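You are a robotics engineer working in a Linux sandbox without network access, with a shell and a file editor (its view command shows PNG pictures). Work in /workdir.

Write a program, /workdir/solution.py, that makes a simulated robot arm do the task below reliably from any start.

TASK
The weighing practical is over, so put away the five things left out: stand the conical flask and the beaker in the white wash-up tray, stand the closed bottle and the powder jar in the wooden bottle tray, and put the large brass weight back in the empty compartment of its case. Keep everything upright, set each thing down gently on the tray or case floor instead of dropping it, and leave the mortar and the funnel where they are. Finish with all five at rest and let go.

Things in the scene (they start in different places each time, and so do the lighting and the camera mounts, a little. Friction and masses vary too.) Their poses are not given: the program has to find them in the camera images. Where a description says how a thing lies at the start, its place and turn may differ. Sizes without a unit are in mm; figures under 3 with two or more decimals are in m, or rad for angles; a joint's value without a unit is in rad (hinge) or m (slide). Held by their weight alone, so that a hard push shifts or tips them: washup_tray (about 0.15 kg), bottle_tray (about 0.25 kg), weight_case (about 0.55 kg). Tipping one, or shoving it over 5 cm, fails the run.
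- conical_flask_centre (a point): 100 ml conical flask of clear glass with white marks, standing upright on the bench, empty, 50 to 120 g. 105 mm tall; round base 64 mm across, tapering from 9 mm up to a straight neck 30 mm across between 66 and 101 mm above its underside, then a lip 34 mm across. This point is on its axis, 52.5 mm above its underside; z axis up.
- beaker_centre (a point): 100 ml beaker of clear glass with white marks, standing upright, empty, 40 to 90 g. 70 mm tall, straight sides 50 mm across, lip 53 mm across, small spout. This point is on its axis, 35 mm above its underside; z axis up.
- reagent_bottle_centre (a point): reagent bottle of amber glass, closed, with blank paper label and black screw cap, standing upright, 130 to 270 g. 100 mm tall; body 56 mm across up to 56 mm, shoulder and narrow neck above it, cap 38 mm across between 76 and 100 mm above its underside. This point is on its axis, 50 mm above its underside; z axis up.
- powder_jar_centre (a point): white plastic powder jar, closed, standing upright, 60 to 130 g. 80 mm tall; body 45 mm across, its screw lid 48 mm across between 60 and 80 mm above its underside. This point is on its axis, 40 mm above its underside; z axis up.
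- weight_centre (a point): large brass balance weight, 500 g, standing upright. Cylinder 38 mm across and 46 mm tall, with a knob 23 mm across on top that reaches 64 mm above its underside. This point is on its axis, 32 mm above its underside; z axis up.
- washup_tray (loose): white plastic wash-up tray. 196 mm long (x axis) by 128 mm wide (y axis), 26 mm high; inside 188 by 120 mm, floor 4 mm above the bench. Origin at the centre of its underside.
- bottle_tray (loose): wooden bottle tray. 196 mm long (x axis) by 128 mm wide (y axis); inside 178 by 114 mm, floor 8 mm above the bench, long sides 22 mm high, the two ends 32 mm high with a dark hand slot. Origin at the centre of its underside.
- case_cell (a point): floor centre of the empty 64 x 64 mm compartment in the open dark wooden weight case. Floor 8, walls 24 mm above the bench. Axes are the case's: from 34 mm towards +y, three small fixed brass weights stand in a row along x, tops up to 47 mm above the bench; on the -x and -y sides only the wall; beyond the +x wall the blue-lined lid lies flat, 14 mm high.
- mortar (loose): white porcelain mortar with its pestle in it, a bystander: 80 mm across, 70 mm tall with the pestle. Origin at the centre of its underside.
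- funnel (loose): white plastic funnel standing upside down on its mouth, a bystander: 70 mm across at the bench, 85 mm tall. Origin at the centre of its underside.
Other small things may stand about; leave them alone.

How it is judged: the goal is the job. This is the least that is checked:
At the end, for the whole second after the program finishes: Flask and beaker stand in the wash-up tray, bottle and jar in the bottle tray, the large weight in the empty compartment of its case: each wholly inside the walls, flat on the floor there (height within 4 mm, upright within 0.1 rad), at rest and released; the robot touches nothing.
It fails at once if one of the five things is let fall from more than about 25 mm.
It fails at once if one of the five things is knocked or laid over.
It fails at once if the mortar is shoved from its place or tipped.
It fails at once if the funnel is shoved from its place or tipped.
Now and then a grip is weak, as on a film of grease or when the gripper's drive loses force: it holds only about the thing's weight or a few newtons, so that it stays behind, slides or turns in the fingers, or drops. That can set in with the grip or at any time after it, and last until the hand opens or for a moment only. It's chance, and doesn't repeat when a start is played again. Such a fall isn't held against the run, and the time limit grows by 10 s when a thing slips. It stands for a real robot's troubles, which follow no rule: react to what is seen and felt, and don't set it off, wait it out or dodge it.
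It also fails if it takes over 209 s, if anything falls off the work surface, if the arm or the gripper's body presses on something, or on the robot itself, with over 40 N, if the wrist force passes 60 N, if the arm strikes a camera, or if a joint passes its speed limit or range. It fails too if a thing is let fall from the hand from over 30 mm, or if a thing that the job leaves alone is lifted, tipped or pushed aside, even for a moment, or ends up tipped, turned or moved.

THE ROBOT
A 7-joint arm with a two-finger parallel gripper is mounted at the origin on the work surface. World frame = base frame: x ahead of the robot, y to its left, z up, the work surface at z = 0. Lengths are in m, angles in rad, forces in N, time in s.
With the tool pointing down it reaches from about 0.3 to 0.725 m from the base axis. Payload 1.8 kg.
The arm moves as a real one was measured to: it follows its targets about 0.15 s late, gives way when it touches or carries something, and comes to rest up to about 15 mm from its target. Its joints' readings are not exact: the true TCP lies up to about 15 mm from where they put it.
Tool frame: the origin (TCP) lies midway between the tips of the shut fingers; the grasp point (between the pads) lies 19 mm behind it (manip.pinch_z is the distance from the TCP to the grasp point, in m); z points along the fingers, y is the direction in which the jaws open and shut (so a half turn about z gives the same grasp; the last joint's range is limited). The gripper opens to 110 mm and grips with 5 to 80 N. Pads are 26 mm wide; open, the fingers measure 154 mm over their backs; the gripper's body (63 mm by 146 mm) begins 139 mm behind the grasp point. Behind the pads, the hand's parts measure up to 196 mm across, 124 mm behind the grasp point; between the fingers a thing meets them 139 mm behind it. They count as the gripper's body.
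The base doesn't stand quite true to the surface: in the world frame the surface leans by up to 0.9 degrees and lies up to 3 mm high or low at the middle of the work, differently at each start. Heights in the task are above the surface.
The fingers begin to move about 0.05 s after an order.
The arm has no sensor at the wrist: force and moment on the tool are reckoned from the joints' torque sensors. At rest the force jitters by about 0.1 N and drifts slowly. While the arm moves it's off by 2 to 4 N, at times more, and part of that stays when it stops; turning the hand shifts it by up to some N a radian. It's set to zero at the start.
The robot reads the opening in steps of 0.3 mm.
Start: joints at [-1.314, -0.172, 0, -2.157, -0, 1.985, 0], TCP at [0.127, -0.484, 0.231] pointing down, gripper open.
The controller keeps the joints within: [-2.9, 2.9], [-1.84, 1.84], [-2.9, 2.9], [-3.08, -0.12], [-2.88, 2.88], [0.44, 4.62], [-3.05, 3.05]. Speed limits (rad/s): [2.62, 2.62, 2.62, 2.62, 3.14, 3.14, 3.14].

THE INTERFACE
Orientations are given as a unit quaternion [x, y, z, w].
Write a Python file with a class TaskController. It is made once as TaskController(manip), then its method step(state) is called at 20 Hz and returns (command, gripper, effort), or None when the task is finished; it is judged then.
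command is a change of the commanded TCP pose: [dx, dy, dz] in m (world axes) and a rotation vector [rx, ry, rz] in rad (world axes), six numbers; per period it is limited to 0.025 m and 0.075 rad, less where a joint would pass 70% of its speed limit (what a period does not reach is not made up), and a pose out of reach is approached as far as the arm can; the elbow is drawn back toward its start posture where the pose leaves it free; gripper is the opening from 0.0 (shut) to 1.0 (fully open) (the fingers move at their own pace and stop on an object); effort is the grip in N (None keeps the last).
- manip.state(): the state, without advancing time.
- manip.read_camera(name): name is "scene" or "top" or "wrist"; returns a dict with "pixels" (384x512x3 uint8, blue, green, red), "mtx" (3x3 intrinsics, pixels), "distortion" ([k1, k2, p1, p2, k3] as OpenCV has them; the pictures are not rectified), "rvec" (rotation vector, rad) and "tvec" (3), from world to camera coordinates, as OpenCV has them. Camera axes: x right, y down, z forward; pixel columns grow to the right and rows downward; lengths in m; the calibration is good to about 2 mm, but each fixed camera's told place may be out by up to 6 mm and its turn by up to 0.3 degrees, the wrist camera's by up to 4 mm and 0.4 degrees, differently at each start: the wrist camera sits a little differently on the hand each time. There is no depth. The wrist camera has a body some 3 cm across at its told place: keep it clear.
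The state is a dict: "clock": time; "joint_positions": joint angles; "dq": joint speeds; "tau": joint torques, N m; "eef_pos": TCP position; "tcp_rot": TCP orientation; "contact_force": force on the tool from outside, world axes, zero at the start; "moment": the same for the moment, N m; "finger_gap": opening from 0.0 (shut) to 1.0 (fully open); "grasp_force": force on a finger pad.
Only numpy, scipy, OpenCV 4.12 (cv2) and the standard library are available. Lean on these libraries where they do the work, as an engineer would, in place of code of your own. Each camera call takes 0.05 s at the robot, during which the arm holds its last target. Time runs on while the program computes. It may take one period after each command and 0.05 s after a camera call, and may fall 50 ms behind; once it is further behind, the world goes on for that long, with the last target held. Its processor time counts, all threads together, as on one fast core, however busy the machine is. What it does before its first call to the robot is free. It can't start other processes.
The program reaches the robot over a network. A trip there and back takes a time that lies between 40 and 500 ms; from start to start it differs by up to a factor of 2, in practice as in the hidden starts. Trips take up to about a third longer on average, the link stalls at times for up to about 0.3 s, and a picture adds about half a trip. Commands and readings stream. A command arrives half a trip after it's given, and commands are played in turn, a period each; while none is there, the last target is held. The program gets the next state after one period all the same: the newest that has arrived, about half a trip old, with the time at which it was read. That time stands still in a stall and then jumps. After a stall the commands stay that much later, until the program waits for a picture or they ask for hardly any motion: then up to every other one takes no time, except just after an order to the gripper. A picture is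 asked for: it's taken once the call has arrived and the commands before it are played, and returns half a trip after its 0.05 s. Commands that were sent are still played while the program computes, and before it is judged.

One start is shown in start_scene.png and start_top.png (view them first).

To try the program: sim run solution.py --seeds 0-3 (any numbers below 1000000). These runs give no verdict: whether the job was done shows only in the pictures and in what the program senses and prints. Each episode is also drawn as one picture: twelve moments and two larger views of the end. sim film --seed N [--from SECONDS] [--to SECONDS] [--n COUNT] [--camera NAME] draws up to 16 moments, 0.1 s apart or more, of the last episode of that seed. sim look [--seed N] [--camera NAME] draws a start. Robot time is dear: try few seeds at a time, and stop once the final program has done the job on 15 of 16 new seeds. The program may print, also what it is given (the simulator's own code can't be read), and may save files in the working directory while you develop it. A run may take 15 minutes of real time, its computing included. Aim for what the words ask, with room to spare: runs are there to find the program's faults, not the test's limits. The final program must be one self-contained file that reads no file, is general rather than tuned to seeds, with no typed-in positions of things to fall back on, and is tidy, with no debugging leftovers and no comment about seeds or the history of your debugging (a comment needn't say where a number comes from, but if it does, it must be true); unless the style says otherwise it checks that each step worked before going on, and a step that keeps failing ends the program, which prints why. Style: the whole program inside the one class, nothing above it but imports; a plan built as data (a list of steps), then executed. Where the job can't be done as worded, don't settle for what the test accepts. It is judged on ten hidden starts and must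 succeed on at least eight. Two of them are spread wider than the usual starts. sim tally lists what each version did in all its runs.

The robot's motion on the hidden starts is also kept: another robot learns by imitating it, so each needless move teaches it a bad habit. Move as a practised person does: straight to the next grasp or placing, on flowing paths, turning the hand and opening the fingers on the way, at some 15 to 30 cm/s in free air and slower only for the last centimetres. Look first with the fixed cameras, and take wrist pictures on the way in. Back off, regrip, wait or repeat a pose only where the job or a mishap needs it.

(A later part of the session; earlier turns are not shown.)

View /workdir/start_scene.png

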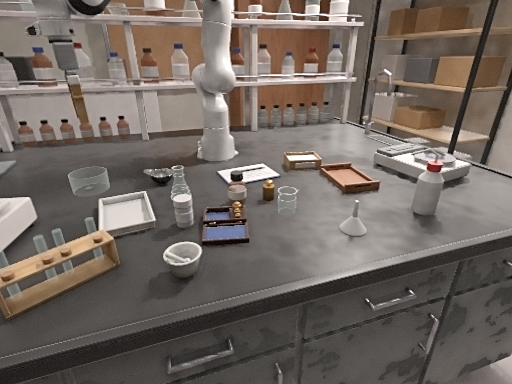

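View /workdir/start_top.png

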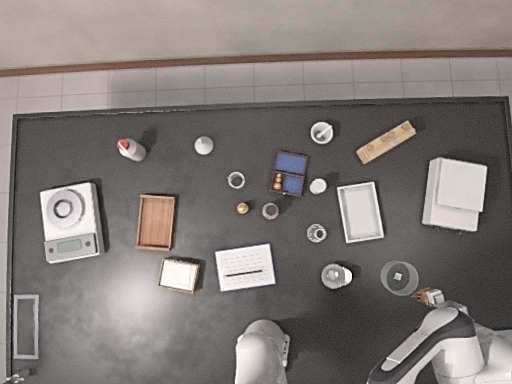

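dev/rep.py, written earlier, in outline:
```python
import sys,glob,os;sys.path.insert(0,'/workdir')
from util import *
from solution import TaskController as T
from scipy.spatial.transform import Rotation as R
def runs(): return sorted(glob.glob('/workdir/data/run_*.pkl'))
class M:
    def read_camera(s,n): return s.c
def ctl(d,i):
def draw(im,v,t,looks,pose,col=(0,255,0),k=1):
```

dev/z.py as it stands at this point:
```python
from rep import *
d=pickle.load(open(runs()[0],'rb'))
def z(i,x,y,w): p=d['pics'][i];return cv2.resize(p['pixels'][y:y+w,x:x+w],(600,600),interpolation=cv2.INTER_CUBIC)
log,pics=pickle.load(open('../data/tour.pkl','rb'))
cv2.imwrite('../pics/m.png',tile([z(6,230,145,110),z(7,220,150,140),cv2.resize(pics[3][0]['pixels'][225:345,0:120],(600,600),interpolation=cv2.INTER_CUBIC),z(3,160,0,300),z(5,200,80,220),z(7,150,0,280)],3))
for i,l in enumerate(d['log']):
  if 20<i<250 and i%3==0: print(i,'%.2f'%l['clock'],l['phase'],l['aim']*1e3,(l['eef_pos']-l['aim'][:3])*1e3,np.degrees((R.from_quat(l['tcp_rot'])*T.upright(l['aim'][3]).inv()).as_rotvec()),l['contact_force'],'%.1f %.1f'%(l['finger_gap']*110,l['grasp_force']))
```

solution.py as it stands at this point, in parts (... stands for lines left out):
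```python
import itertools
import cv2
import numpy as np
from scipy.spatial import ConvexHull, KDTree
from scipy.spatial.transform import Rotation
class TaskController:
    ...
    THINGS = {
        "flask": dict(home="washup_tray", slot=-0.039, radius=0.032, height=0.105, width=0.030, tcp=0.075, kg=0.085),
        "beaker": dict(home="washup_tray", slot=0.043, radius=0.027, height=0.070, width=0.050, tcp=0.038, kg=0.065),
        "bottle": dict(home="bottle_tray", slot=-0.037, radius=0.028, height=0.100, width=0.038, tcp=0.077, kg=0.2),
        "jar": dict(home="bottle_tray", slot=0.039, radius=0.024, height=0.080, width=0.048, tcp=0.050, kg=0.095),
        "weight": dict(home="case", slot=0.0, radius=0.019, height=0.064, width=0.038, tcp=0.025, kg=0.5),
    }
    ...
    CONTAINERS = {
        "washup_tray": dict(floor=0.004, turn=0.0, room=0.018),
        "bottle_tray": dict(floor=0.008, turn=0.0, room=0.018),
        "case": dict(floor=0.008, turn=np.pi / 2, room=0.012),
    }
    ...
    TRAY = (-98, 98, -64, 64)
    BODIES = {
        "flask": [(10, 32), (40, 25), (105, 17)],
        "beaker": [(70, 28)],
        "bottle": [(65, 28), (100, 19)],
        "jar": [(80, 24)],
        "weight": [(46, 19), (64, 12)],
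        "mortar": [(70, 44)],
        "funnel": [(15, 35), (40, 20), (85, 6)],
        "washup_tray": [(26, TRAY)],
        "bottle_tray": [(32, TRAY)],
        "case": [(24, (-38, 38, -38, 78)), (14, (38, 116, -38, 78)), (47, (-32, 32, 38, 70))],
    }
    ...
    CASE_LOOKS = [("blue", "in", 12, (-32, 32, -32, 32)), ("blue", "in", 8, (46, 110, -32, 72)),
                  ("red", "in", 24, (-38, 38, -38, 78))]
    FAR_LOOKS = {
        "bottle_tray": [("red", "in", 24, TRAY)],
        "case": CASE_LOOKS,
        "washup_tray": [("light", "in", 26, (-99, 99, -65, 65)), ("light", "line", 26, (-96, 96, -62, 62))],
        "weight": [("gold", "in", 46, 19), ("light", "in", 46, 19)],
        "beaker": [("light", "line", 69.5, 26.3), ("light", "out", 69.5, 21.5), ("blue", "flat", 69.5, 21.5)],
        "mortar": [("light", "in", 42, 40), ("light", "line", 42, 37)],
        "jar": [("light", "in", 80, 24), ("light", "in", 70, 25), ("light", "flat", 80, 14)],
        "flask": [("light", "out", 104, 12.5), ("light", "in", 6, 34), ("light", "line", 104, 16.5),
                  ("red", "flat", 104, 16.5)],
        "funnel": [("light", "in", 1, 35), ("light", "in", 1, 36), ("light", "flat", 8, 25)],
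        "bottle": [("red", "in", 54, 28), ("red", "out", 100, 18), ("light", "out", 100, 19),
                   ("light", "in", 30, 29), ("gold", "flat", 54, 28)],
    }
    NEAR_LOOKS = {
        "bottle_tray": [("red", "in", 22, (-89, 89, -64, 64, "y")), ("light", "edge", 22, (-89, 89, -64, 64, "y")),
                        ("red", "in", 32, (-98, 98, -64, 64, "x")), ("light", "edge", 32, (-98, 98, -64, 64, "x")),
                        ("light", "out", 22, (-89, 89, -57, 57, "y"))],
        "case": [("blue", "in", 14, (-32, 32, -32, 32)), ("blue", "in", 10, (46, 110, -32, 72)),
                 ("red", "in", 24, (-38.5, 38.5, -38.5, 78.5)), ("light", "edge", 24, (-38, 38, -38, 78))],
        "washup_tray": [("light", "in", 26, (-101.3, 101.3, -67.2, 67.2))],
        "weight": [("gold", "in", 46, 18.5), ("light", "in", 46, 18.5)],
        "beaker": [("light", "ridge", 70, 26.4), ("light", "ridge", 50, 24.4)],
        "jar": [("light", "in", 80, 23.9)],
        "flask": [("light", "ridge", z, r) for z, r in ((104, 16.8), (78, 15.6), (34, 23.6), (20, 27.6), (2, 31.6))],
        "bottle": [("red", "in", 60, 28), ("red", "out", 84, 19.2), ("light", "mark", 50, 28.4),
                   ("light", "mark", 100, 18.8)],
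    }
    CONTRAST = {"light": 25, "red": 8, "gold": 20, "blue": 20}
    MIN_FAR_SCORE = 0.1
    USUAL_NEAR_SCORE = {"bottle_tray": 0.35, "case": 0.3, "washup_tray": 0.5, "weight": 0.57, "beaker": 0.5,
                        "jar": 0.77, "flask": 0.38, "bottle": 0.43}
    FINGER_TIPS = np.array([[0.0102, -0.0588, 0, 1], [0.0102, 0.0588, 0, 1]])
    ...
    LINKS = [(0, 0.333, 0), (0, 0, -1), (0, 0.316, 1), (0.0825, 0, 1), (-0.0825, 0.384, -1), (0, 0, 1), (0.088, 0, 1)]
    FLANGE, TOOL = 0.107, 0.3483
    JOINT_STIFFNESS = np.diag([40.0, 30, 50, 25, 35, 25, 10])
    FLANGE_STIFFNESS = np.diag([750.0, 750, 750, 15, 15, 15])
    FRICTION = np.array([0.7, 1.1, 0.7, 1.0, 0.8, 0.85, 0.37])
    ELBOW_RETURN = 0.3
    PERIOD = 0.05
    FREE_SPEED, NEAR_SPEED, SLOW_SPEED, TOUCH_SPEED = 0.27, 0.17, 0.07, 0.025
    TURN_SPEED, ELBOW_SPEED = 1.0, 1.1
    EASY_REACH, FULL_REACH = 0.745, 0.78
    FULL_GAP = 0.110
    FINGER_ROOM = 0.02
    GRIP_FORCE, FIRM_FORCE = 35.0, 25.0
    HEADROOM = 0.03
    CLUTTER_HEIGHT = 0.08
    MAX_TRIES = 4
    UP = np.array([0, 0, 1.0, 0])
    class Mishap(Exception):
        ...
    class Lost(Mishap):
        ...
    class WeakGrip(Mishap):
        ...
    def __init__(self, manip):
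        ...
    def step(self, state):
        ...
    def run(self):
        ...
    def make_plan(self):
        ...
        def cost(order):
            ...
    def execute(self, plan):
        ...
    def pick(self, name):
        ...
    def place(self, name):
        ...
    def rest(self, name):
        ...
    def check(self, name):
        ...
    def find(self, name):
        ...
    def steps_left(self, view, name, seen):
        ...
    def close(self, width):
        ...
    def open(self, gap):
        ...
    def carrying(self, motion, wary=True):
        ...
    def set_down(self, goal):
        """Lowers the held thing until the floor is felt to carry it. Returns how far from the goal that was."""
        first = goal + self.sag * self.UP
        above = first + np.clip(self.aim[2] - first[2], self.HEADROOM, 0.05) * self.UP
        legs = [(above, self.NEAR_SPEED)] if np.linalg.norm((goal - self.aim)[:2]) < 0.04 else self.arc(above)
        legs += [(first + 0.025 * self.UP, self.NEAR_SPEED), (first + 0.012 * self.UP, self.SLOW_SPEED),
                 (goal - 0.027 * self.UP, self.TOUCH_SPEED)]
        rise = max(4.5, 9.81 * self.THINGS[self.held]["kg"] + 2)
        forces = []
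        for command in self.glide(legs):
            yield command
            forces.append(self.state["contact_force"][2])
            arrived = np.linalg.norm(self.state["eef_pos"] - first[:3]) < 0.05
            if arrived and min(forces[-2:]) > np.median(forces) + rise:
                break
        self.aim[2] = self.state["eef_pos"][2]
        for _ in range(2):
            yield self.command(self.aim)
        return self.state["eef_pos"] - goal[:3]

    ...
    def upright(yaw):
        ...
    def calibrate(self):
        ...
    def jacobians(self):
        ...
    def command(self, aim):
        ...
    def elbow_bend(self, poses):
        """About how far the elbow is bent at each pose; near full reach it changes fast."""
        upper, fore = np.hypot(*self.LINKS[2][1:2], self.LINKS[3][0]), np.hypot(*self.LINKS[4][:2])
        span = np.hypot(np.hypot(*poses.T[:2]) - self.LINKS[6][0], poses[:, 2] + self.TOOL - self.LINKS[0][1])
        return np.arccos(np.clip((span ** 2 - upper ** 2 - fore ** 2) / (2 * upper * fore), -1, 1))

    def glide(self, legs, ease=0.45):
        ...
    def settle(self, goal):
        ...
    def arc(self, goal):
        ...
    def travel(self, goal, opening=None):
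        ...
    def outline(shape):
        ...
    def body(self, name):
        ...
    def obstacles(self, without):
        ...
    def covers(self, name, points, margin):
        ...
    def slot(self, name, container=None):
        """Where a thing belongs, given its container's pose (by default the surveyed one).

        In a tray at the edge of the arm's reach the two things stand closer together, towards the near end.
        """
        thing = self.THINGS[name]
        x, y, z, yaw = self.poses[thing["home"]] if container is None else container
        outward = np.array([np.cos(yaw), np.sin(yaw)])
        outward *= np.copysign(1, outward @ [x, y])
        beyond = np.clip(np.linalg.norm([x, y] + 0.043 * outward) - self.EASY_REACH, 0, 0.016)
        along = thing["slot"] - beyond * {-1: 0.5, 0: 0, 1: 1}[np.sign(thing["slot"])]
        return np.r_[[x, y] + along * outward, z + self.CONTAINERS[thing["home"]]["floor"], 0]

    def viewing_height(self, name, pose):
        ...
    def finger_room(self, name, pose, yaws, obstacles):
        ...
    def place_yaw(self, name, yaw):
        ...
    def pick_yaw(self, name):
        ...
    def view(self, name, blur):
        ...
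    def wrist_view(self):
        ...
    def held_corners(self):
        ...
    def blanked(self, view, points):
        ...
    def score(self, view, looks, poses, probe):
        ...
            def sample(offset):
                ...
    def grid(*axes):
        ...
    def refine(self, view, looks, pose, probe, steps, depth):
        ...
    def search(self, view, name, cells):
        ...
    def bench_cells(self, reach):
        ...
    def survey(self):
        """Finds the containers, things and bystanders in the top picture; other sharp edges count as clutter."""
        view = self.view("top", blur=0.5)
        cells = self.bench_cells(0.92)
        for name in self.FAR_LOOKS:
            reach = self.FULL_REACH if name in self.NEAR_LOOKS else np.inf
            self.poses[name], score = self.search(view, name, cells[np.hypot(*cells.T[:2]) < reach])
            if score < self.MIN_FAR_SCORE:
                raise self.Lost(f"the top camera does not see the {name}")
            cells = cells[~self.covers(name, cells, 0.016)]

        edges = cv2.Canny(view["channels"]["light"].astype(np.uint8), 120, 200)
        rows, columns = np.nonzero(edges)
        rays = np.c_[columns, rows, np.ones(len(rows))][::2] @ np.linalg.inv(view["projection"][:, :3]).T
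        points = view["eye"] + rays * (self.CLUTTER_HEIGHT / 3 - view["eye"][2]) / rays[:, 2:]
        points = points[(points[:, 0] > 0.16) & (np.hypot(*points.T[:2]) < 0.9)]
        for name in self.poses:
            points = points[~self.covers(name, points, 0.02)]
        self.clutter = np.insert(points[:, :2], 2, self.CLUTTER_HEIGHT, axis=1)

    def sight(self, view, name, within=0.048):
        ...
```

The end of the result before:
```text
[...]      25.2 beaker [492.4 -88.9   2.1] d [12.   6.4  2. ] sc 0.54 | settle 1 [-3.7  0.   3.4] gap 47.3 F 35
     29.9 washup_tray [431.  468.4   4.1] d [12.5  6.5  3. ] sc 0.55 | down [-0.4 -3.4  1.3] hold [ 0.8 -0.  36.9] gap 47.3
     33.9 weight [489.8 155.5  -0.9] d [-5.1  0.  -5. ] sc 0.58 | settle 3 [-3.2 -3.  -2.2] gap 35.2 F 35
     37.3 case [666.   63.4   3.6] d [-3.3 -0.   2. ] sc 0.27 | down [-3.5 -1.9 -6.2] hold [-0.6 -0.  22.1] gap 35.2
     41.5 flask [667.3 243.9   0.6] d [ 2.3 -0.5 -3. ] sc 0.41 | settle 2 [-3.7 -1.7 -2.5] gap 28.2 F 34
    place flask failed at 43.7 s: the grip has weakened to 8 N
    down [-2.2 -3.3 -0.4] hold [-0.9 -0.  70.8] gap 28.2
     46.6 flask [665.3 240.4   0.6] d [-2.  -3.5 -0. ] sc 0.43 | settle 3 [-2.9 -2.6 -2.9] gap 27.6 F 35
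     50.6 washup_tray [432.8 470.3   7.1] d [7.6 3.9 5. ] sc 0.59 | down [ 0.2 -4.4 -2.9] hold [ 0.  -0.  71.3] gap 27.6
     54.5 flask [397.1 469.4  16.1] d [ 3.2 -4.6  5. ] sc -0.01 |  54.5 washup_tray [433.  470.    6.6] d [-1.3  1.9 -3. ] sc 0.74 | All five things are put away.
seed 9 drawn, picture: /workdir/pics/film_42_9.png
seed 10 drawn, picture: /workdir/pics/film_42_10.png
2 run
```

```bash
cd /workdir/dev; python3 -c "
from rep import *
L=pickle.load(open('../data/run_223681_714.pkl','rb'))['log']
for l in L:
  if 36.4<l['clock']<38 or 56.7<l['clock']<59.9: print('%.2f'%l['clock'],l['aim']*1e3,l['eef_pos']*1e3,l['contact_force'],'%.1f %.1f'%(l['finger_gap']*110,l['grasp_force']))
"
```

View /workdir/pics/film_42_9.png

```text
36.44 [ 458.6 -199.7   28.1  936.5] [ 457.9 -199.7   24.1] [-5.   4.  -0.2] 73.8 0.0
36.45 [ 458.6 -199.7   28.1  936.5] [ 457.9 -199.7   24.1] [-5.1  4.  -0.2] 72.7 0.0
36.45 [ 458.6 -199.7   28.1  936.5] [ 457.9 -199.7   24.1] [-5.1  4.  -0.2] 72.7 0.0
36.45 [ 458.6 -199.7   28.1  936.5] [ 457.9 -199.7   24.1] [-5.1  4.  -0.2] 72.7 0.0
36.64 [ 458.6 -199.7   28.1  936.5] [ 457.8 -199.8   24.1] [-4.9  4.2 -0.3] 47.0 0.0
36.69 [ 458.6 -199.7   28.1  936.5] [ 457.8 -199.9   24.1] [-7.3  5.8 -0.1] 40.0 1.3
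36.75 [ 458.6 -199.7   28.1  936.5] [ 457.8 -199.8   24. ] [-5.1  3.8 -1.2] 37.2 1.5
36.78 [ 458.6 -199.7   28.1  936.5] [ 457.8 -199.8   24. ] [-5.   3.7 -1.9] 36.6 4.1
36.83 [ 458.6 -199.7   28.3  936.5] [ 457.8 -199.8   24. ] [-5.   3.8 -0.9] 34.9 35.0
36.90 [ 458.6 -199.7   29.5  936.5] [ 457.8 -199.8   24. ] [-4.9  4.1 -1.2] 34.9 35.0
36.95 [ 458.6 -199.5   32.3  936.9] [ 457.7 -199.8   24. ] [-5.1  4.  -1.2] 34.9 35.0
36.99 [ 458.7 -198.4   36.8  938.6] [ 457.8 -199.8   24. ] [-5.1  4.  -0.8] 34.1 27.4
37.03 [ 458.9 -195.6   42.6  942.9] [ 457.8 -199.8   24. ] [-5.2  4.2 -0.5] 34.9 17.7
37.08 [ 458.9 -195.6   42.8  942.9] [ 457.8 -199.8   24. ] [-5.2  4.3 -0.4] 35.2 16.4
37.13 [ 458.9 -195.9   43.3  942.9] [ 457.7 -199.8   24. ] [-5.3  4.2 -0.3] 35.2 16.2
37.17 [ 458.8 -196.4   44.2  942.9] [ 457.8 -199.8   24. ] [-5.3  4.3 -0.2] 35.2 16.2
37.24 [ 458.7 -197.2   45.1  942.9] [ 457.7 -199.8   24. ] [-5.3  4.2  0. ] 35.2 16.2
37.29 [ 458.5 -198.1   45.7  942.9] [ 457.7 -199.8   24. ] [-5.3  4.3  0.1] 35.2 16.2
37.33 [ 458.4 -198.9   45.5  942.9] [ 457.8 -199.9   24. ] [-5.4  4.4  0.2] 35.2 16.2
37.37 [ 458.3 -199.6   44.3  942.9] [ 457.9 -199.9   24.1] [-5.8  4.6 -2. ] 35.2 16.2
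37.45 [ 458.2 -200.    42.2  942.9] [ 458.7 -200.3   25.1] [-5.8  4.4 -2.5] 34.9 16.2
37.49 [ 458.2 -200.1   39.6  942.9] [ 459.5 -200.8   26.4] [-4.7  3.8 -3.7] 34.9 16.2
37.54 [ 458.2 -200.2   37.2  942.9] [ 460.3 -201.    29. ] [-5.1  3.2 -4.3] 34.9 16.2
37.58 [ 458.2 -200.2   35.1  942.9] [ 460.5 -200.7   32.3] [-4.7  3.8 -5.1] 34.7 16.2
37.64 [ 458.2 -200.2   33.4  942.9] [ 461.  -199.9   38.1] [-2.9  3.  -3.4] 33.8 8.0
37.70 [ 458.2 -200.2   32.   942.9] [ 461.4 -199.2   43.7] [-4.1  4.1 -3. ] 32.1 8.0
37.75 [ 458.2 -200.2   32.3  942.9] [ 461.5 -198.9   47.6] [-3.9  3.8  0.7] 18.6 8.0
37.80 [ 458.2 -200.2   33.5  942.9] [ 461.5 -199.1   50.6] [-2.6  3.  -2.4] 16.3 16.0
37.85 [ 458.2 -200.2   36.4  942.9] [ 461.2 -199.4   52. ] [-2.8  3.8 -2. ] 16.3 16.2
37.89 [ 458.2 -200.2   41.8  942.9] [ 460.9 -199.9   52.2] [-2.6  3.9 -2. ] 16.3 16.2
37.94 [ 458.2 -200.2   49.9  942.9] [ 460.7 -200.4   52.2] [-2.9  3.6 -1.2] 16.3 16.2
37.99 [ 458.2 -200.2   60.5  942.9] [ 460.3 -200.8   51.9] [-2.3  3.4  0.1] 16.3 16.2
56.73 [393.2 233.6  75.1 563. ] [392.9 231.6  70.9] [-4.7  3.3 -1.8] 69.9 0.0
56.74 [393.2 233.6  75.1 563. ] [392.9 231.6  70.9] [-4.7  3.5 -1.2] 69.9 0.0
56.79 [393.2 233.6  75.1 563. ] [393.  231.7  70.9] [-4.4  3.1 -1.5] 69.9 0.0
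56.87 [393.2 233.6  75.1 563. ] [393.1 231.7  70.9] [-4.2  3.2 -1.6] 67.6 0.0
56.90 [393.2 233.6  75.1 563. ] [393.1 231.7  70.9] [-4.2  3.3 -1.7] 64.8 0.0
56.93 [393.2 233.6  75.1 563. ] [393.1 231.7  70.9] [-4.1  3.3 -1.6] 60.3 0.0
56.98 [393.2 233.6  75.1 563. ] [393.1 231.7  71. ] [-4.2  3.1 -1.6] 54.7 0.0
57.05 [393.2 233.6  75.1 563. ] [393.1 231.7  70.9] [-4.2  3.3 -1.5] 44.8 0.0
57.11 [393.2 233.6  75.1 563. ] [393.1 231.7  70.9] [-4.3  3.6 -1.1] 36.3 0.2
57.17 [393.2 233.6  75.1 563. ] [393.2 231.7  71. ] [-4.4  3.2 -0.2] 28.2 15.7
57.22 [393.2 233.6  75.3 563. ] [393.2 231.7  71. ] [-4.2  3.2 -1.5] 26.5 35.0
57.27 [393.2 233.6  76.5 563. ] [393.2 231.7  71. ] [-4.3  3.1 -1.7] 26.5 35.0
57.31 [393.2 233.6  79.4 563. ] [393.2 231.7  71. ] [-4.   2.9 -1.5] 26.5 35.0
57.36 [393.2 233.1  84.6 562.7] [393.2 231.7  71. ] [-4.   2.9 -1.3] 26.5 35.0
57.41 [393.3 231.6  92.  561.9] [393.2 231.7  71. ] [-4.   2.9 -1.2] 27.0 22.5
57.43 [393.3 231.6  92.1 561.9] [393.2 231.7  71. ] [-4.   2.9 -1.2] 27.3 19.4
57.48 [393.3 231.7  92.6 561.9] [393.2 231.7  71. ] [-4.   2.9 -1.1] 27.6 18.1
57.56 [393.1 231.9  93.3 561.9] [393.2 231.7  71. ] [-4.   2.9 -1.1] 27.6 17.9
57.58 [393.  232.2  93.7 561.9] [393.2 231.7  71. ] [-4.1  2.9 -1.1] 27.6 17.9
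57.58 [392.7 232.5  93.6 561.9] [393.2 231.7  71. ] [-4.1  2.9 -1.1] 27.6 17.9
57.58 [392.6 232.7  92.7 561.9] [393.2 231.7  71. ] [-4.1  2.9 -1.1] 27.6 17.9
57.58 [392.4 232.9  90.8 561.9] [393.2 231.7  71. ] [-4.1  2.9 -1.1] 27.6 17.9
57.78 [392.3 233.1  88.3 561.9] [394.3 232.3  72.2] [-4.5  3.2 -3.1] 27.3 17.9
57.87 [392.3 233.1  85.6 561.9] [395.1 232.6  77.7] [-3.6  4.5 -4.2] 27.3 17.9
57.92 [392.3 233.1  83.3 561.9] [395.7 232.6  83.1] [-3.4  3.8 -2.2] 27.3 17.9
57.97 [392.3 233.1  81.4 561.9] [396.3 232.5  88.2] [-1.7  4.1 -1.4] 27.3 17.9
57.99 [392.3 233.1  79.8 561.9] [396.5 232.4  90.2] [-1.2  4.3 -0.9] 27.3 17.9
58.06 [392.3 233.1  78.5 561.9] [396.  231.8  93.7] [-2.7  2.2 -2.1] 27.3 17.9
58.11 [392.3 233.1  77.2 561.9] [395.4 231.5  94.8] [-3.   2.5 -2.4] 27.3 17.9
58.14 [392.3 233.1  75.9 561.9] [395.1 231.3  94.9] [-3.   2.2 -2.6] 27.3 17.9
58.22 [392.3 233.1  74.7 561.9] [394.5 230.9  94.8] [-3.1  3.6 -2.8] 27.3 17.9
58.26 [392.3 233.1  73.4 561.9] [394.4 230.8  94.7] [-3.7  3.9 -2.9] 27.3 17.9
58.31 [392.3 233.1  72.2 561.9] [394.3 230.8  94.7] [-3.4  4.2 -2.8] 27.3 17.9
58.34 [392.3 233.1  70.9 561.9] [394.2 230.7  94.6] [-3.3  4.7 -2.5] 27.3 17.9
58.42 [392.3 233.1  69.7 561.9] [392.9 230.   93.3] [-3.2  4.5 -1.7] 27.3 17.9
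58.47 [392.3 233.1  68.4 561.9] [392.  229.5  91.4] [-2.9  4.1 -1. ] 27.3 17.9
58.52 [392.3 233.1  67.2 561.9] [391.6 229.2  88.6] [-3.   4.9 -1.2] 27.3 17.9
58.57 [392.3 233.1  65.9 561.9] [391.1 229.   85.2] [-3.1  4.2 -1.9] 27.3 17.9
58.62 [392.3 233.1  64.7 561.9] [390.7 228.8  82. ] [-3.9  4.  -1.7] 27.3 17.9
58.66 [392.3 233.1  63.4 561.9] [390.6 228.7  79.6] [-3.8  4.6 -1.2] 27.3 17.9
58.69 [392.3 233.1  62.2 561.9] [390.6 228.8  78. ] [-3.1  4.2 -1.3] 27.3 17.9
58.77 [392.3 233.1  60.9 561.9] [391.  229.1  75.5] [-3.8  4.1 -1.9] 27.3 17.9
58.82 [392.3 233.1  59.7 561.9] [391.4 229.4  74.4] [-4.4  4.1 -2.9] 27.3 17.9
58.87 [392.3 233.1  58.4 561.9] [391.7 229.6  73.5] [-4.5  4.4 -1.2] 27.3 17.9
58.92 [392.3 233.1  57.2 561.9] [392.1 229.9  73. ] [-4.4  3.7  0.6] 27.3 17.9
58.95 [392.3 233.1  55.9 561.9] [392.4 230.   72.9] [-4.8  3.3 -0.1] 27.3 17.9
59.00 [392.3 233.1  54.7 561.9] [392.7 230.2  72.8] [-4.6  3.2 -0. ] 27.3 17.9
59.04 [392.3 233.1  53.4 561.9] [392.8 230.3  72.5] [-4.9  3.3  0.4] 27.3 17.9
59.12 [392.3 233.1  52.2 561.9] [392.9 230.4  71.6] [-4.   2.9  0. ] 27.3 17.9
59.16 [392.3 233.1  50.9 561.9] [393.  230.4  70.8] [-3.4  3.9 -0. ] 27.3 17.9
59.21 [392.3 233.1  49.7 561.9] [393.  230.4  69.6] [-3.2  3.8  1.4] 27.3 18.2
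59.26 [392.3 233.1  48.4 561.9] [393.  230.5  68.4] [-3.5  3.9 -1.2] 27.3 18.0
59.31 [392.3 233.1  47.3 561.9] [392.6 230.3  66.6] [-4.1  3.1 -0.7] 27.3 17.8
59.36 [392.3 233.1  46.2 561.9] [392.6 230.3  64.9] [-3.4  4.2  0.7] 27.3 17.1
59.41 [392.3 233.1  45.3 561.9] [392.6 230.5  63.5] [-3.9  4.1  2.5] 27.3 17.8
59.43 [392.3 233.1  44.7 561.9] [392.8 230.5  63.1] [-4.5  4.1  2.8] 27.3 17.9
59.51 [392.3 233.1  44.3 561.9] [393.1 230.7  62.2] [-4.1  3.7  4. ] 27.6 17.9
59.57 [392.3 233.1  61.8 561.9] [393.3 230.8  61.8] [-4.3  4.1  4.4] 27.6 17.9
59.62 [392.3 233.1  61.8 561.9] [393.4 230.9  61.4] [-4.2  4.   4.9] 27.6 17.9
59.67 [392.3 233.1  61.8 561.9] [393.6 231.   60.9] [-4.2  4.1  5. ] 27.6 17.9
59.72 [392.3 233.1  61.8 561.9] [393.8 231.1  60.3] [-4.5  3.5  6.1] 27.6 18.0
59.77 [392.3 233.1  61.8 561.9] [394.  231.3  59.7] [-4.1  3.9  5.9] 27.9 18.0
59.82 [392.3 233.1  61.8 561.9] [394.2 231.4  59. ] [-4.2  3.4  6.8] 27.9 18.0
59.84 [392.3 233.1  62.  561.9] [394.4 231.5  58.7] [-4.2  3.8  7.6] 28.2 18.0
59.89 [392.3 233.1  63.2 561.9] [394.6 231.7  58.1] [-4.9  3.7  8.5] 28.2 18.0
```

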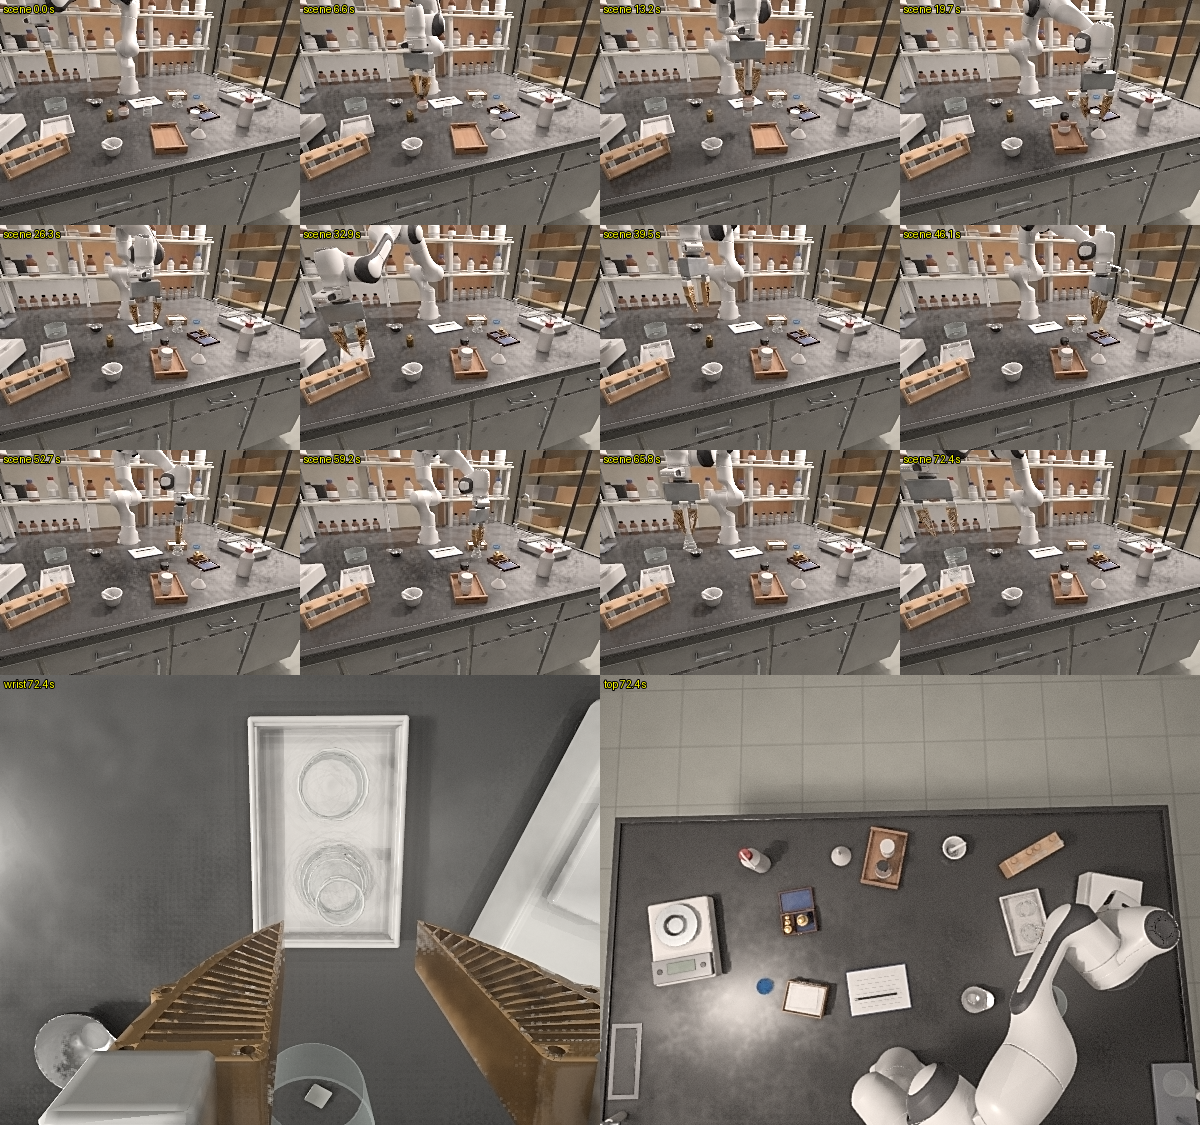

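```bash
cd /workdir; python3 - <<'E'
s=open('solution.py').read()
def between(a,b,new):
    global s
    i=s.index(a);j=s.index(b,i) if b else len(s);s=s[:i]+new+s[j:]
def rep(a,b,n=1):
    global s
    assert s.count(a)==n,(a,s.count(a));s=s.replace(a,b)
between("        above = first + np.clip","        rise = max",'''        if np.linalg.norm((goal - self.aim)[:2]) < 0.04:
            height = np.clip(self.aim[2] - first[2], 0.012, 0.05)
            legs = [(first + height * self.UP, self.NEAR_SPEED)]
        else:
            height = self.HEADROOM
            legs = self.arc(first + height * self.UP)
        legs += [(first + min(height, 0.025) * self.UP, self.NEAR_SPEED), (first + 0.012 * self.UP, self.SLOW_SPEED),
                 (goal - 0.027 * self.UP, self.TOUCH_SPEED)]
''')
rep("        outward *= np.copysign(1, outward @ [x, y])\n","")
rep('''            cells = cells[~self.covers(name, cells, 0.016)]
''','''            cells = cells[~self.covers(name, cells, 0.016)]
        for tray in (self.poses["washup_tray"], self.poses["bottle_tray"]):  # their x axes shall point outwards
            bearing = np.arctan2(tray[1], tray[0])
            tray[3] -= np.pi * np.round((tray[3] - bearing) / np.pi)
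''')
rep("np.hypot(*self.LINKS[2][1:2], self.LINKS[3][0])","np.hypot(self.LINKS[2][1], self.LINKS[3][0])")
open('solution.py','w').write(s)
E
cd dev; cat > surv.py <<'E'
from rep import *
import time
caps=[load(i)['top'] for i in range(30)];ims=[];print(list(T.FAR_LOOKS))
for c in caps:
    m=M();m.c=c;t=T(m);t.aim=np.array([.127,-.484,.23,-1.31]);t0=time.process_time();t.survey();plan=t.make_plan();dt=time.process_time()-t0
    v=t.view('top',.5);cells=t.bench_cells(.92);line=''
    for n in t.FAR_LOOKS:
        sc=t.score(v,t.FAR_LOOKS[n],t.poses[n][None],.005)[0];cells=cells[~t.covers(n,cells,.016)]
        line+='%.2f/%.2f '%(sc,t.search(v,n,cells[np.hypot(*cells.T[:2])<(t.FULL_REACH if n in t.NEAR_LOOKS else 9)])[1])
    im=ortho(c);px=lambda p:(int((.6-p[1])*500),int((.85-p[0])*500))
    for p in t.clutter: cv2.circle(im,px(p),1,(0,0,255))
    for n in t.poses:
        for p in t.body(n): cv2.circle(im,px(p),0,(0,255,0))
    rooms=[]
    for k,(a,n) in enumerate(plan):
        if a=='check': continue
        y=t.pick_yaw(n) if a=='pick' else t.place_yaw(n,t.aim[3]);p=t.poses[n] if a=='pick' else t.slot(n)
        ob=np.vstack([t.clutter]+[t.body(o) for o in t.poses if o!=n and (a=='pick' or o!=t.THINGS[n]['home'])])
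        rooms.append(t.finger_room(n,p,[y],ob)[0]*1e3);t.aim=np.r_[p[:3],y];t.poses[n]=p
        e=np.array([-np.sin(y),np.cos(y)])*.055;cv2.line(im,px(p[:2]-e),px(p[:2]+e),(0,255,255) if a=='pick' else (255,255,0));cv2.putText(im,str(k//2),px(p),0,.5,(255,0,255),2)
    print(line,'| pick %.0f place %.0f'%(min(rooms[::2]),min(rooms[1::2])),'%.1fs'%dt);ims.append(im)
cv2.imwrite('../pics/m.png',tile(ims[15:],3))
E
OPENBLAS_NUM_THREADS=1 python3 surv.py
```

View /workdir/pics/m.png

```text
['bottle_tray', 'case', 'washup_tray', 'weight', 'beaker', 'mortar', 'jar', 'flask', 'funnel', 'bottle']
0.56/0.35 0.46/0.15 0.59/0.32 0.57/0.32 0.42/0.17 0.60/0.20 0.50/0.34 0.48/0.21 0.45/0.35 0.29/0.16  | pick 25 place 34 1.2s
0.53/0.36 0.47/0.15 0.64/0.32 0.54/0.31 0.47/0.25 0.55/0.17 0.49/0.29 0.53/0.15 0.42/0.35 0.21/0.14  | pick 30 place 20 1.1s
0.53/0.32 0.49/0.16 0.55/0.33 0.52/0.32 0.40/0.17 0.63/0.23 0.48/0.28 0.51/0.24 0.49/0.27 0.22/0.18  | pick 30 place 34 1.2s
0.53/0.22 0.44/0.14 0.60/0.33 0.57/0.30 0.42/0.21 0.56/0.19 0.47/0.28 0.40/0.18 0.45/0.27 0.23/0.17  | pick 27 place 36 1.2s
0.54/0.29 0.46/0.16 0.57/0.30 0.55/0.31 0.35/0.18 0.50/0.37 0.51/0.26 0.42/0.15 0.46/0.38 0.27/0.13  | pick 28 place 35 1.3s
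0.52/0.33 0.44/0.13 0.63/0.32 0.56/0.29 0.45/0.23 0.53/0.21 0.47/0.27 0.53/0.20 0.49/0.34 0.32/0.14  | pick 27 place 34 1.1s
0.54/0.31 0.42/0.14 0.58/0.32 0.55/0.29 0.46/0.23 0.65/0.18 0.48/0.23 0.48/0.18 0.49/0.31 0.24/0.13  | pick 24 place 23 1.2s
0.50/0.17 0.44/0.14 0.57/0.26 0.52/0.28 0.43/0.20 0.48/0.34 0.49/0.35 0.41/0.15 0.46/0.36 0.23/0.13  | pick 28 place 36 1.2s
0.52/0.33 0.49/0.14 0.55/0.32 0.54/0.31 0.41/0.11 0.53/0.36 0.48/0.32 0.43/0.15 0.46/0.37 0.23/0.11  | pick 40 place 36 1.2s
0.52/0.33 0.42/0.13 0.52/0.33 0.54/0.30 0.46/0.18 0.53/0.22 0.48/0.26 0.46/0.19 0.47/0.35 0.30/0.15  | pick 36 place 28 1.3s
0.58/0.33 0.46/0.15 0.58/0.27 0.56/0.28 0.38/0.21 0.51/0.35 0.45/0.28 0.51/0.16 0.45/0.36 0.24/0.14  | pick 30 place 36 1.1s
0.54/0.23 0.45/0.14 0.45/0.30 0.56/0.30 0.45/0.19 0.54/0.17 0.46/0.24 0.42/0.14 0.45/0.37 0.25/0.15  | pick 42 place 34 1.2s
0.55/0.32 0.46/0.14 0.61/0.34 0.53/0.28 0.45/0.20 0.65/0.32 0.45/0.34 0.31/0.20 0.47/0.37 0.31/0.09  | pick 24 place 34 1.2s
0.51/0.32 0.35/0.13 0.55/0.31 0.55/0.31 0.40/0.15 0.63/0.19 0.49/0.33 0.52/0.22 0.47/0.33 0.19/0.16  | pick 26 place 38 1.2s
0.52/0.28 0.44/0.15 0.58/0.32 0.57/0.30 0.45/0.19 0.62/0.16 0.48/0.27 0.38/0.19 0.47/0.34 0.27/0.11  | pick 24 place 34 1.2s
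0.52/0.23 0.45/0.14 0.60/0.32 0.53/0.25 0.45/0.18 0.62/0.37 0.48/0.26 0.52/0.16 0.46/0.36 0.17/0.12  | pick 31 place 28 1.2s
0.57/0.30 0.48/0.14 0.55/0.26 0.57/0.27 0.49/0.23 0.57/0.37 0.49/0.26 0.49/0.17 0.50/0.37 0.24/0.10  | pick 27 place 19 1.3s
0.49/0.19 0.45/0.14 0.49/0.29 0.55/0.29 0.47/0.23 0.63/0.17 0.48/0.31 0.54/0.14 0.45/0.31 0.28/0.13  | pick 22 place 34 1.3s
0.53/0.24 0.46/0.15 0.59/0.30 0.56/0.31 0.44/0.18 0.44/0.37 0.48/0.32 0.46/0.18 0.48/0.36 0.28/0.15  | pick 26 place 36 1.3s
0.46/0.33 0.46/0.14 0.60/0.24 0.50/0.26 0.41/0.27 0.58/0.34 0.48/0.33 0.51/0.16 0.46/0.38 0.22/0.09  | pick 45 place 34 1.1s
0.51/0.25 0.45/0.13 0.61/0.33 0.55/0.31 0.45/0.19 0.59/0.30 0.50/0.26 0.48/0.15 0.50/0.35 0.21/0.11  | pick 26 place 34 1.2s
0.53/0.30 0.43/0.14 0.47/0.30 0.54/0.26 0.42/0.23 0.60/0.30 0.48/0.24 0.49/0.15 0.42/0.32 0.27/0.12  | pick 26 place 36 1.2s
0.57/0.33 0.47/0.15 0.61/0.32 0.56/0.28 0.47/0.19 0.64/0.22 0.49/0.25 0.39/0.19 0.49/0.31 0.23/0.15  | pick 26 place 36 1.2s
0.53/0.31 0.45/0.14 0.61/0.32 0.54/0.30 0.41/0.24 0.62/0.35 0.49/0.26 0.52/0.16 0.49/0.38 0.21/0.12  | pick 28 place 8 1.2s
0.54/0.29 0.42/0.13 0.65/0.33 0.53/0.29 0.43/0.28 0.55/0.23 0.47/0.27 0.53/0.22 0.49/0.25 0.30/0.15  | pick 26 place 19 1.3s
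0.51/0.22 0.48/0.16 0.64/0.31 0.55/0.32 0.42/0.27 0.55/0.37 0.49/0.29 0.49/0.16 0.46/0.33 0.22/0.12  | pick 27 place 36 1.4s
0.52/0.24 0.42/0.14 0.58/0.26 0.55/0.30 0.44/0.18 0.50/0.17 0.49/0.32 0.47/0.15 0.46/0.36 0.23/0.13  | pick 40 place 25 1.1s
0.56/0.29 0.46/0.13 0.48/0.33 0.53/0.29 0.42/0.23 0.67/0.39 0.48/0.31 0.48/0.17 0.46/0.33 0.24/0.11  | pick 21 place 34 1.5s
0.57/0.34 0.45/0.14 0.52/0.31 0.56/0.28 0.46/0.14 0.66/0.26 0.48/0.29 0.45/0.18 0.47/0.36 0.23/0.11  | pick 26 place 34 1.3s
0.56/0.25 0.41/0.19 0.54/0.32 0.57/0.29 0.47/0.22 0.62/0.27 0.47/0.24 0.43/0.23 0.41/0.25 0.25/0.15  | pick 23 place 6 1.2s
```

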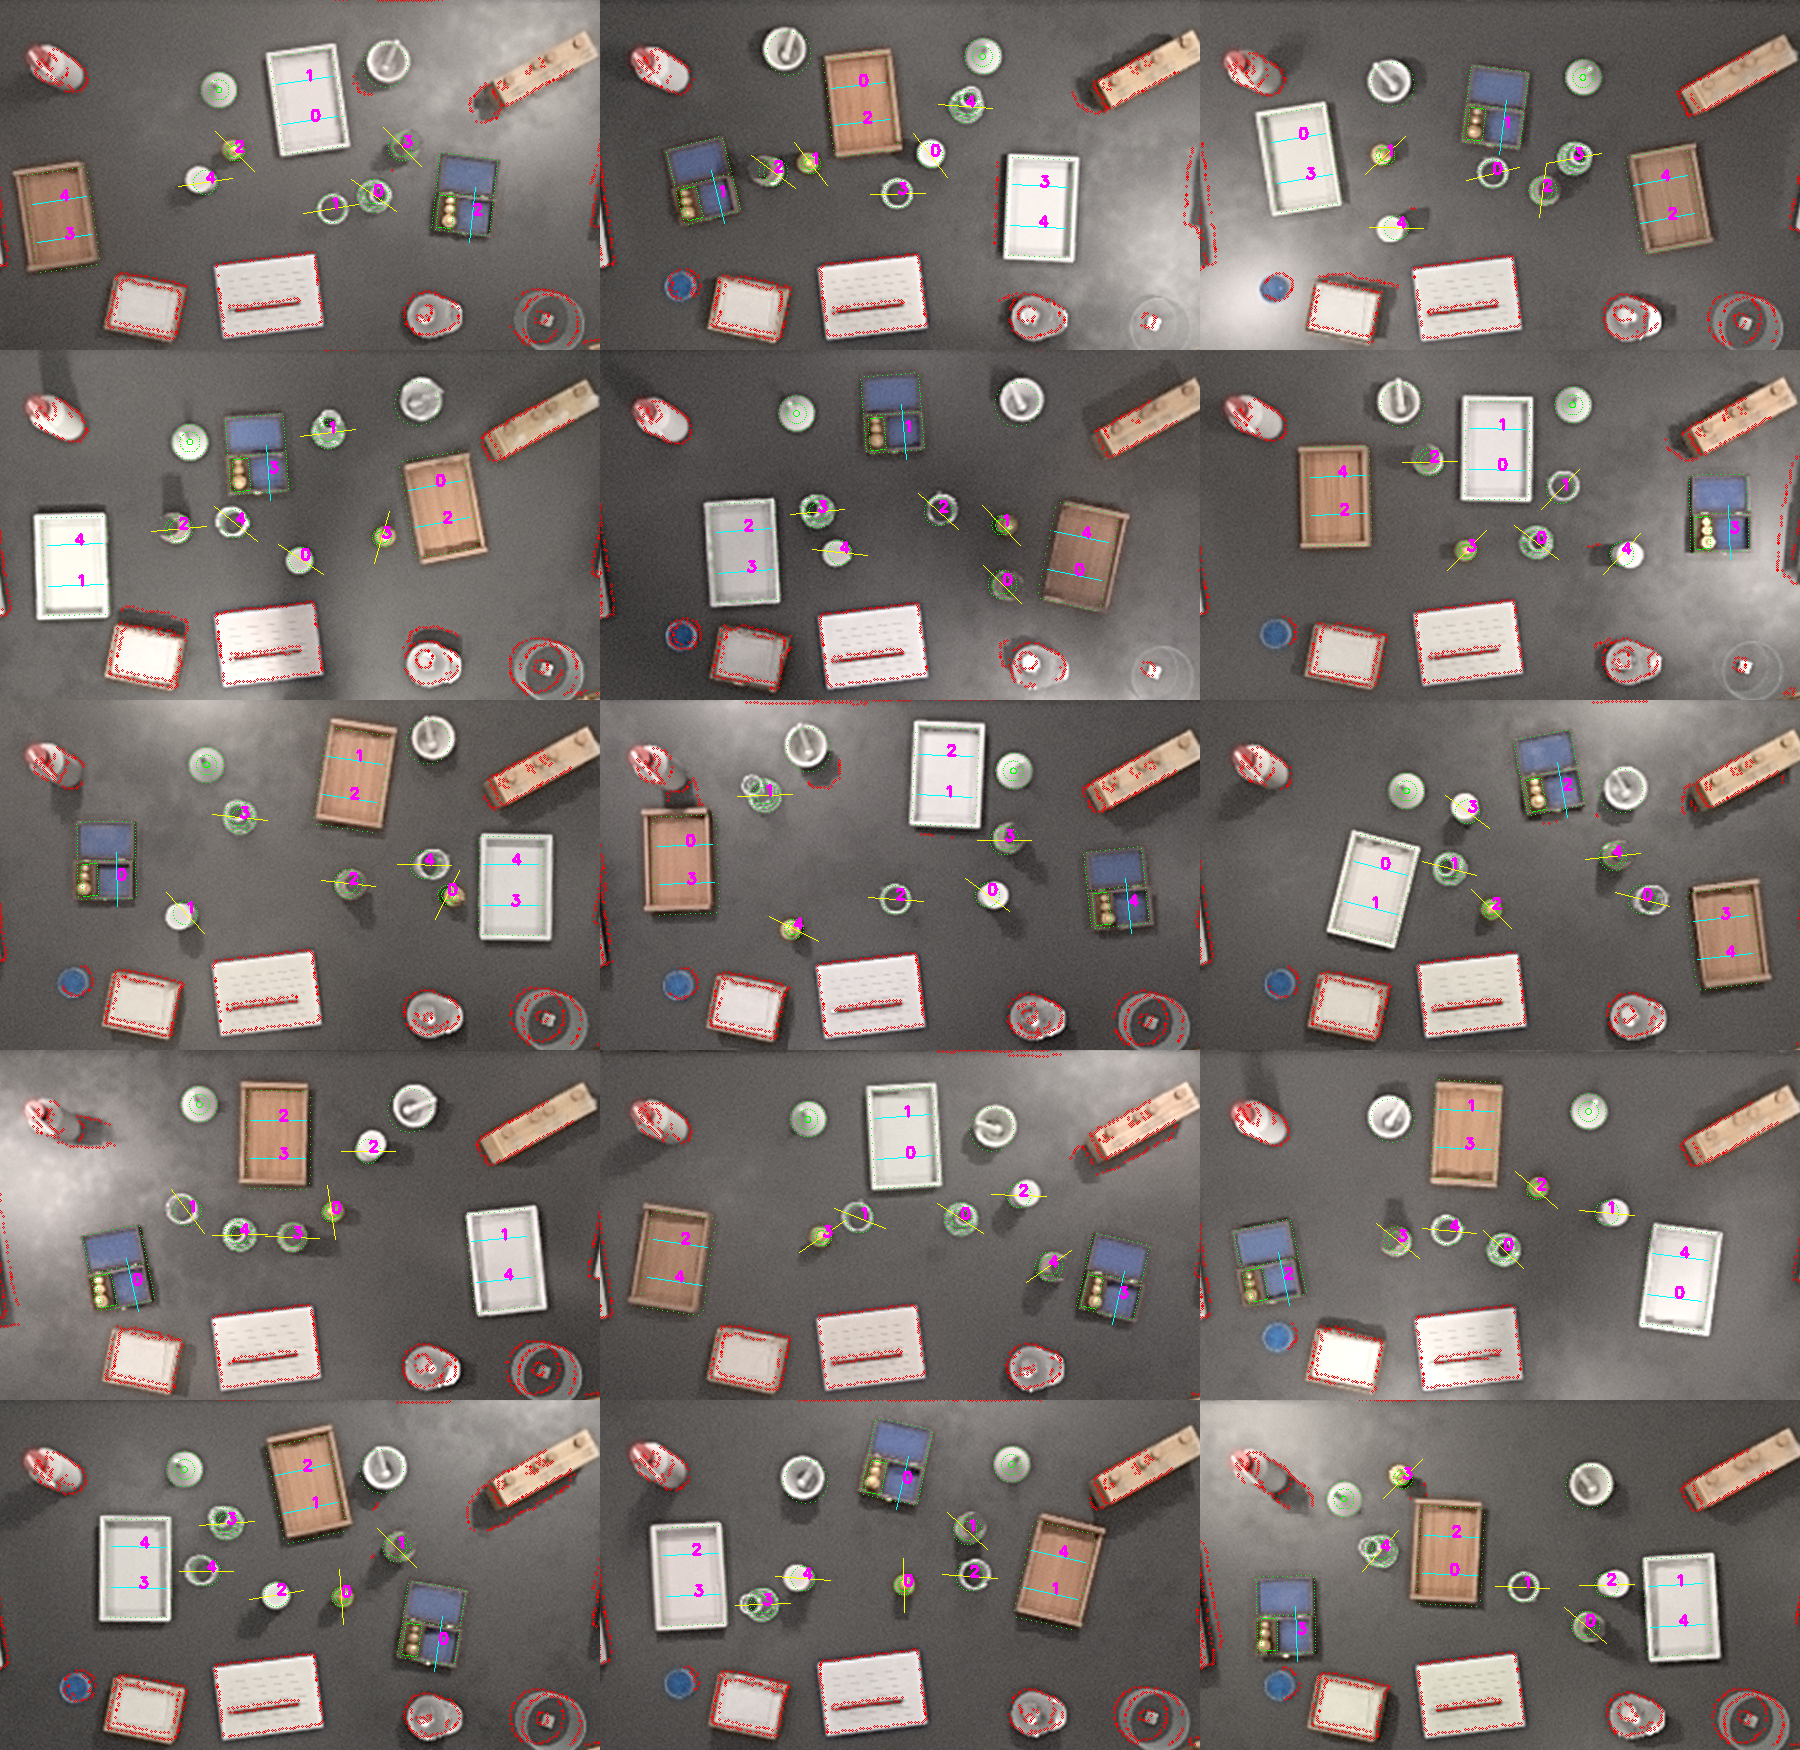

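```bash
cd /workdir/dev; cat > bot.py <<'E'
from rep import *
S=[]
for i in range(30):
    m=M();m.c=load(i)['top'];t=T(m);t.survey();cells=t.bench_cells(.78)
    for n in t.poses:
        if n!='bottle': cells=cells[~t.covers(n,cells,.016)]
    S.append((t,t.view('top',.5),cells))
b=T.FAR_LOOKS['bottle']
for L in [b,b+[('blue','flat',100,14)],b+[('blue','flat',54,28)],[b[0],b[0],b[1],b[2],b[4]],[b[0],('red','in',45,30),b[1],b[2],b[4],('gold','flat',100,18)],[b[0],('red','in',45,30),b[1],b[2],b[3],b[4],('gold','flat',100,18)],[b[0],('red','in',45,30),b[1],b[2],b[3],b[4],('gold','flat',100,18),('light','flat',100,9)],[b[0],b[1],b[2],b[4],('gold','flat',100,18),('light','line',50,26)]]:
    r=[]
    for t,v,c in S:
        t.FAR_LOOKS=dict(bottle=L);k=t.covers('bottle',c,.01);a=t.search(v,'bottle',c[t.covers('bottle',c,-.01)]);o=t.search(v,'bottle',c[~k]);r.append((a[1],o[1],*o[0][:2],np.linalg.norm(a[0]-t.poses['bottle'])))
    r=np.array(r);w=np.argsort(r[:,0]-r[:,1])[:4];print('min %.2f mean %.2f other max %.2f mean %.2f'%(r[:,0].min(),r[:,0].mean(),r[:,1].max(),r[:,1].mean()),(r[w]*100).round().astype(int).tolist())
E
OPENBLAS_NUM_THREADS=1 python3 bot.py
```

```text
min 0.17 mean 0.25 other max 0.18 mean 0.13 [[19, 16, 67, -39, 0], [22, 18, 66, -40, 0], [23, 17, 67, -40, 0], [17, 11, 32, 0, 0]]
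min 0.13 mean 0.18 other max 0.13 mean 0.10 [[13, 12, 66, -39, 0], [13, 9, 32, 0, 0], [17, 13, 66, -40, 0], [16, 12, 67, -40, 0]]
min 0.12 mean 0.18 other max 0.12 mean 0.09 [[13, 10, 24, -26, 0], [12, 8, 32, 0, 0], [15, 9, 45, -63, 0], [16, 10, 66, -40, 0]]
min 0.13 mean 0.18 other max 0.18 mean 0.12 [[13, 15, 15, -56, 0], [15, 15, 66, -40, 0], [19, 18, 16, -57, 0], [15, 13, 67, -39, 0]]
min 0.09 mean 0.14 other max 0.14 mean 0.09 [[9, 10, 40, -57, 0], [11, 11, 66, -40, 0], [15, 14, 16, -57, 0], [12, 11, 67, -40, 0]]
min 0.14 mean 0.20 other max 0.17 mean 0.13 [[15, 16, 67, -39, 0], [17, 17, 66, -40, 0], [19, 16, 67, -40, 0], [19, 14, 66, -40, 0]]
min 0.09 mean 0.16 other max 0.12 mean 0.08 [[9, 11, 66, -39, 0], [14, 10, 66, -40, 0], [15, 12, 66, -39, 0], [13, 8, 67, -39, 0]]
min 0.09 mean 0.13 other max 0.07 mean 0.05 [[9, 5, 39, -58, 0], [9, 5, 18, 28, 0], [9, 5, 22, -49, 0], [10, 6, 17, 27, 0]]
```

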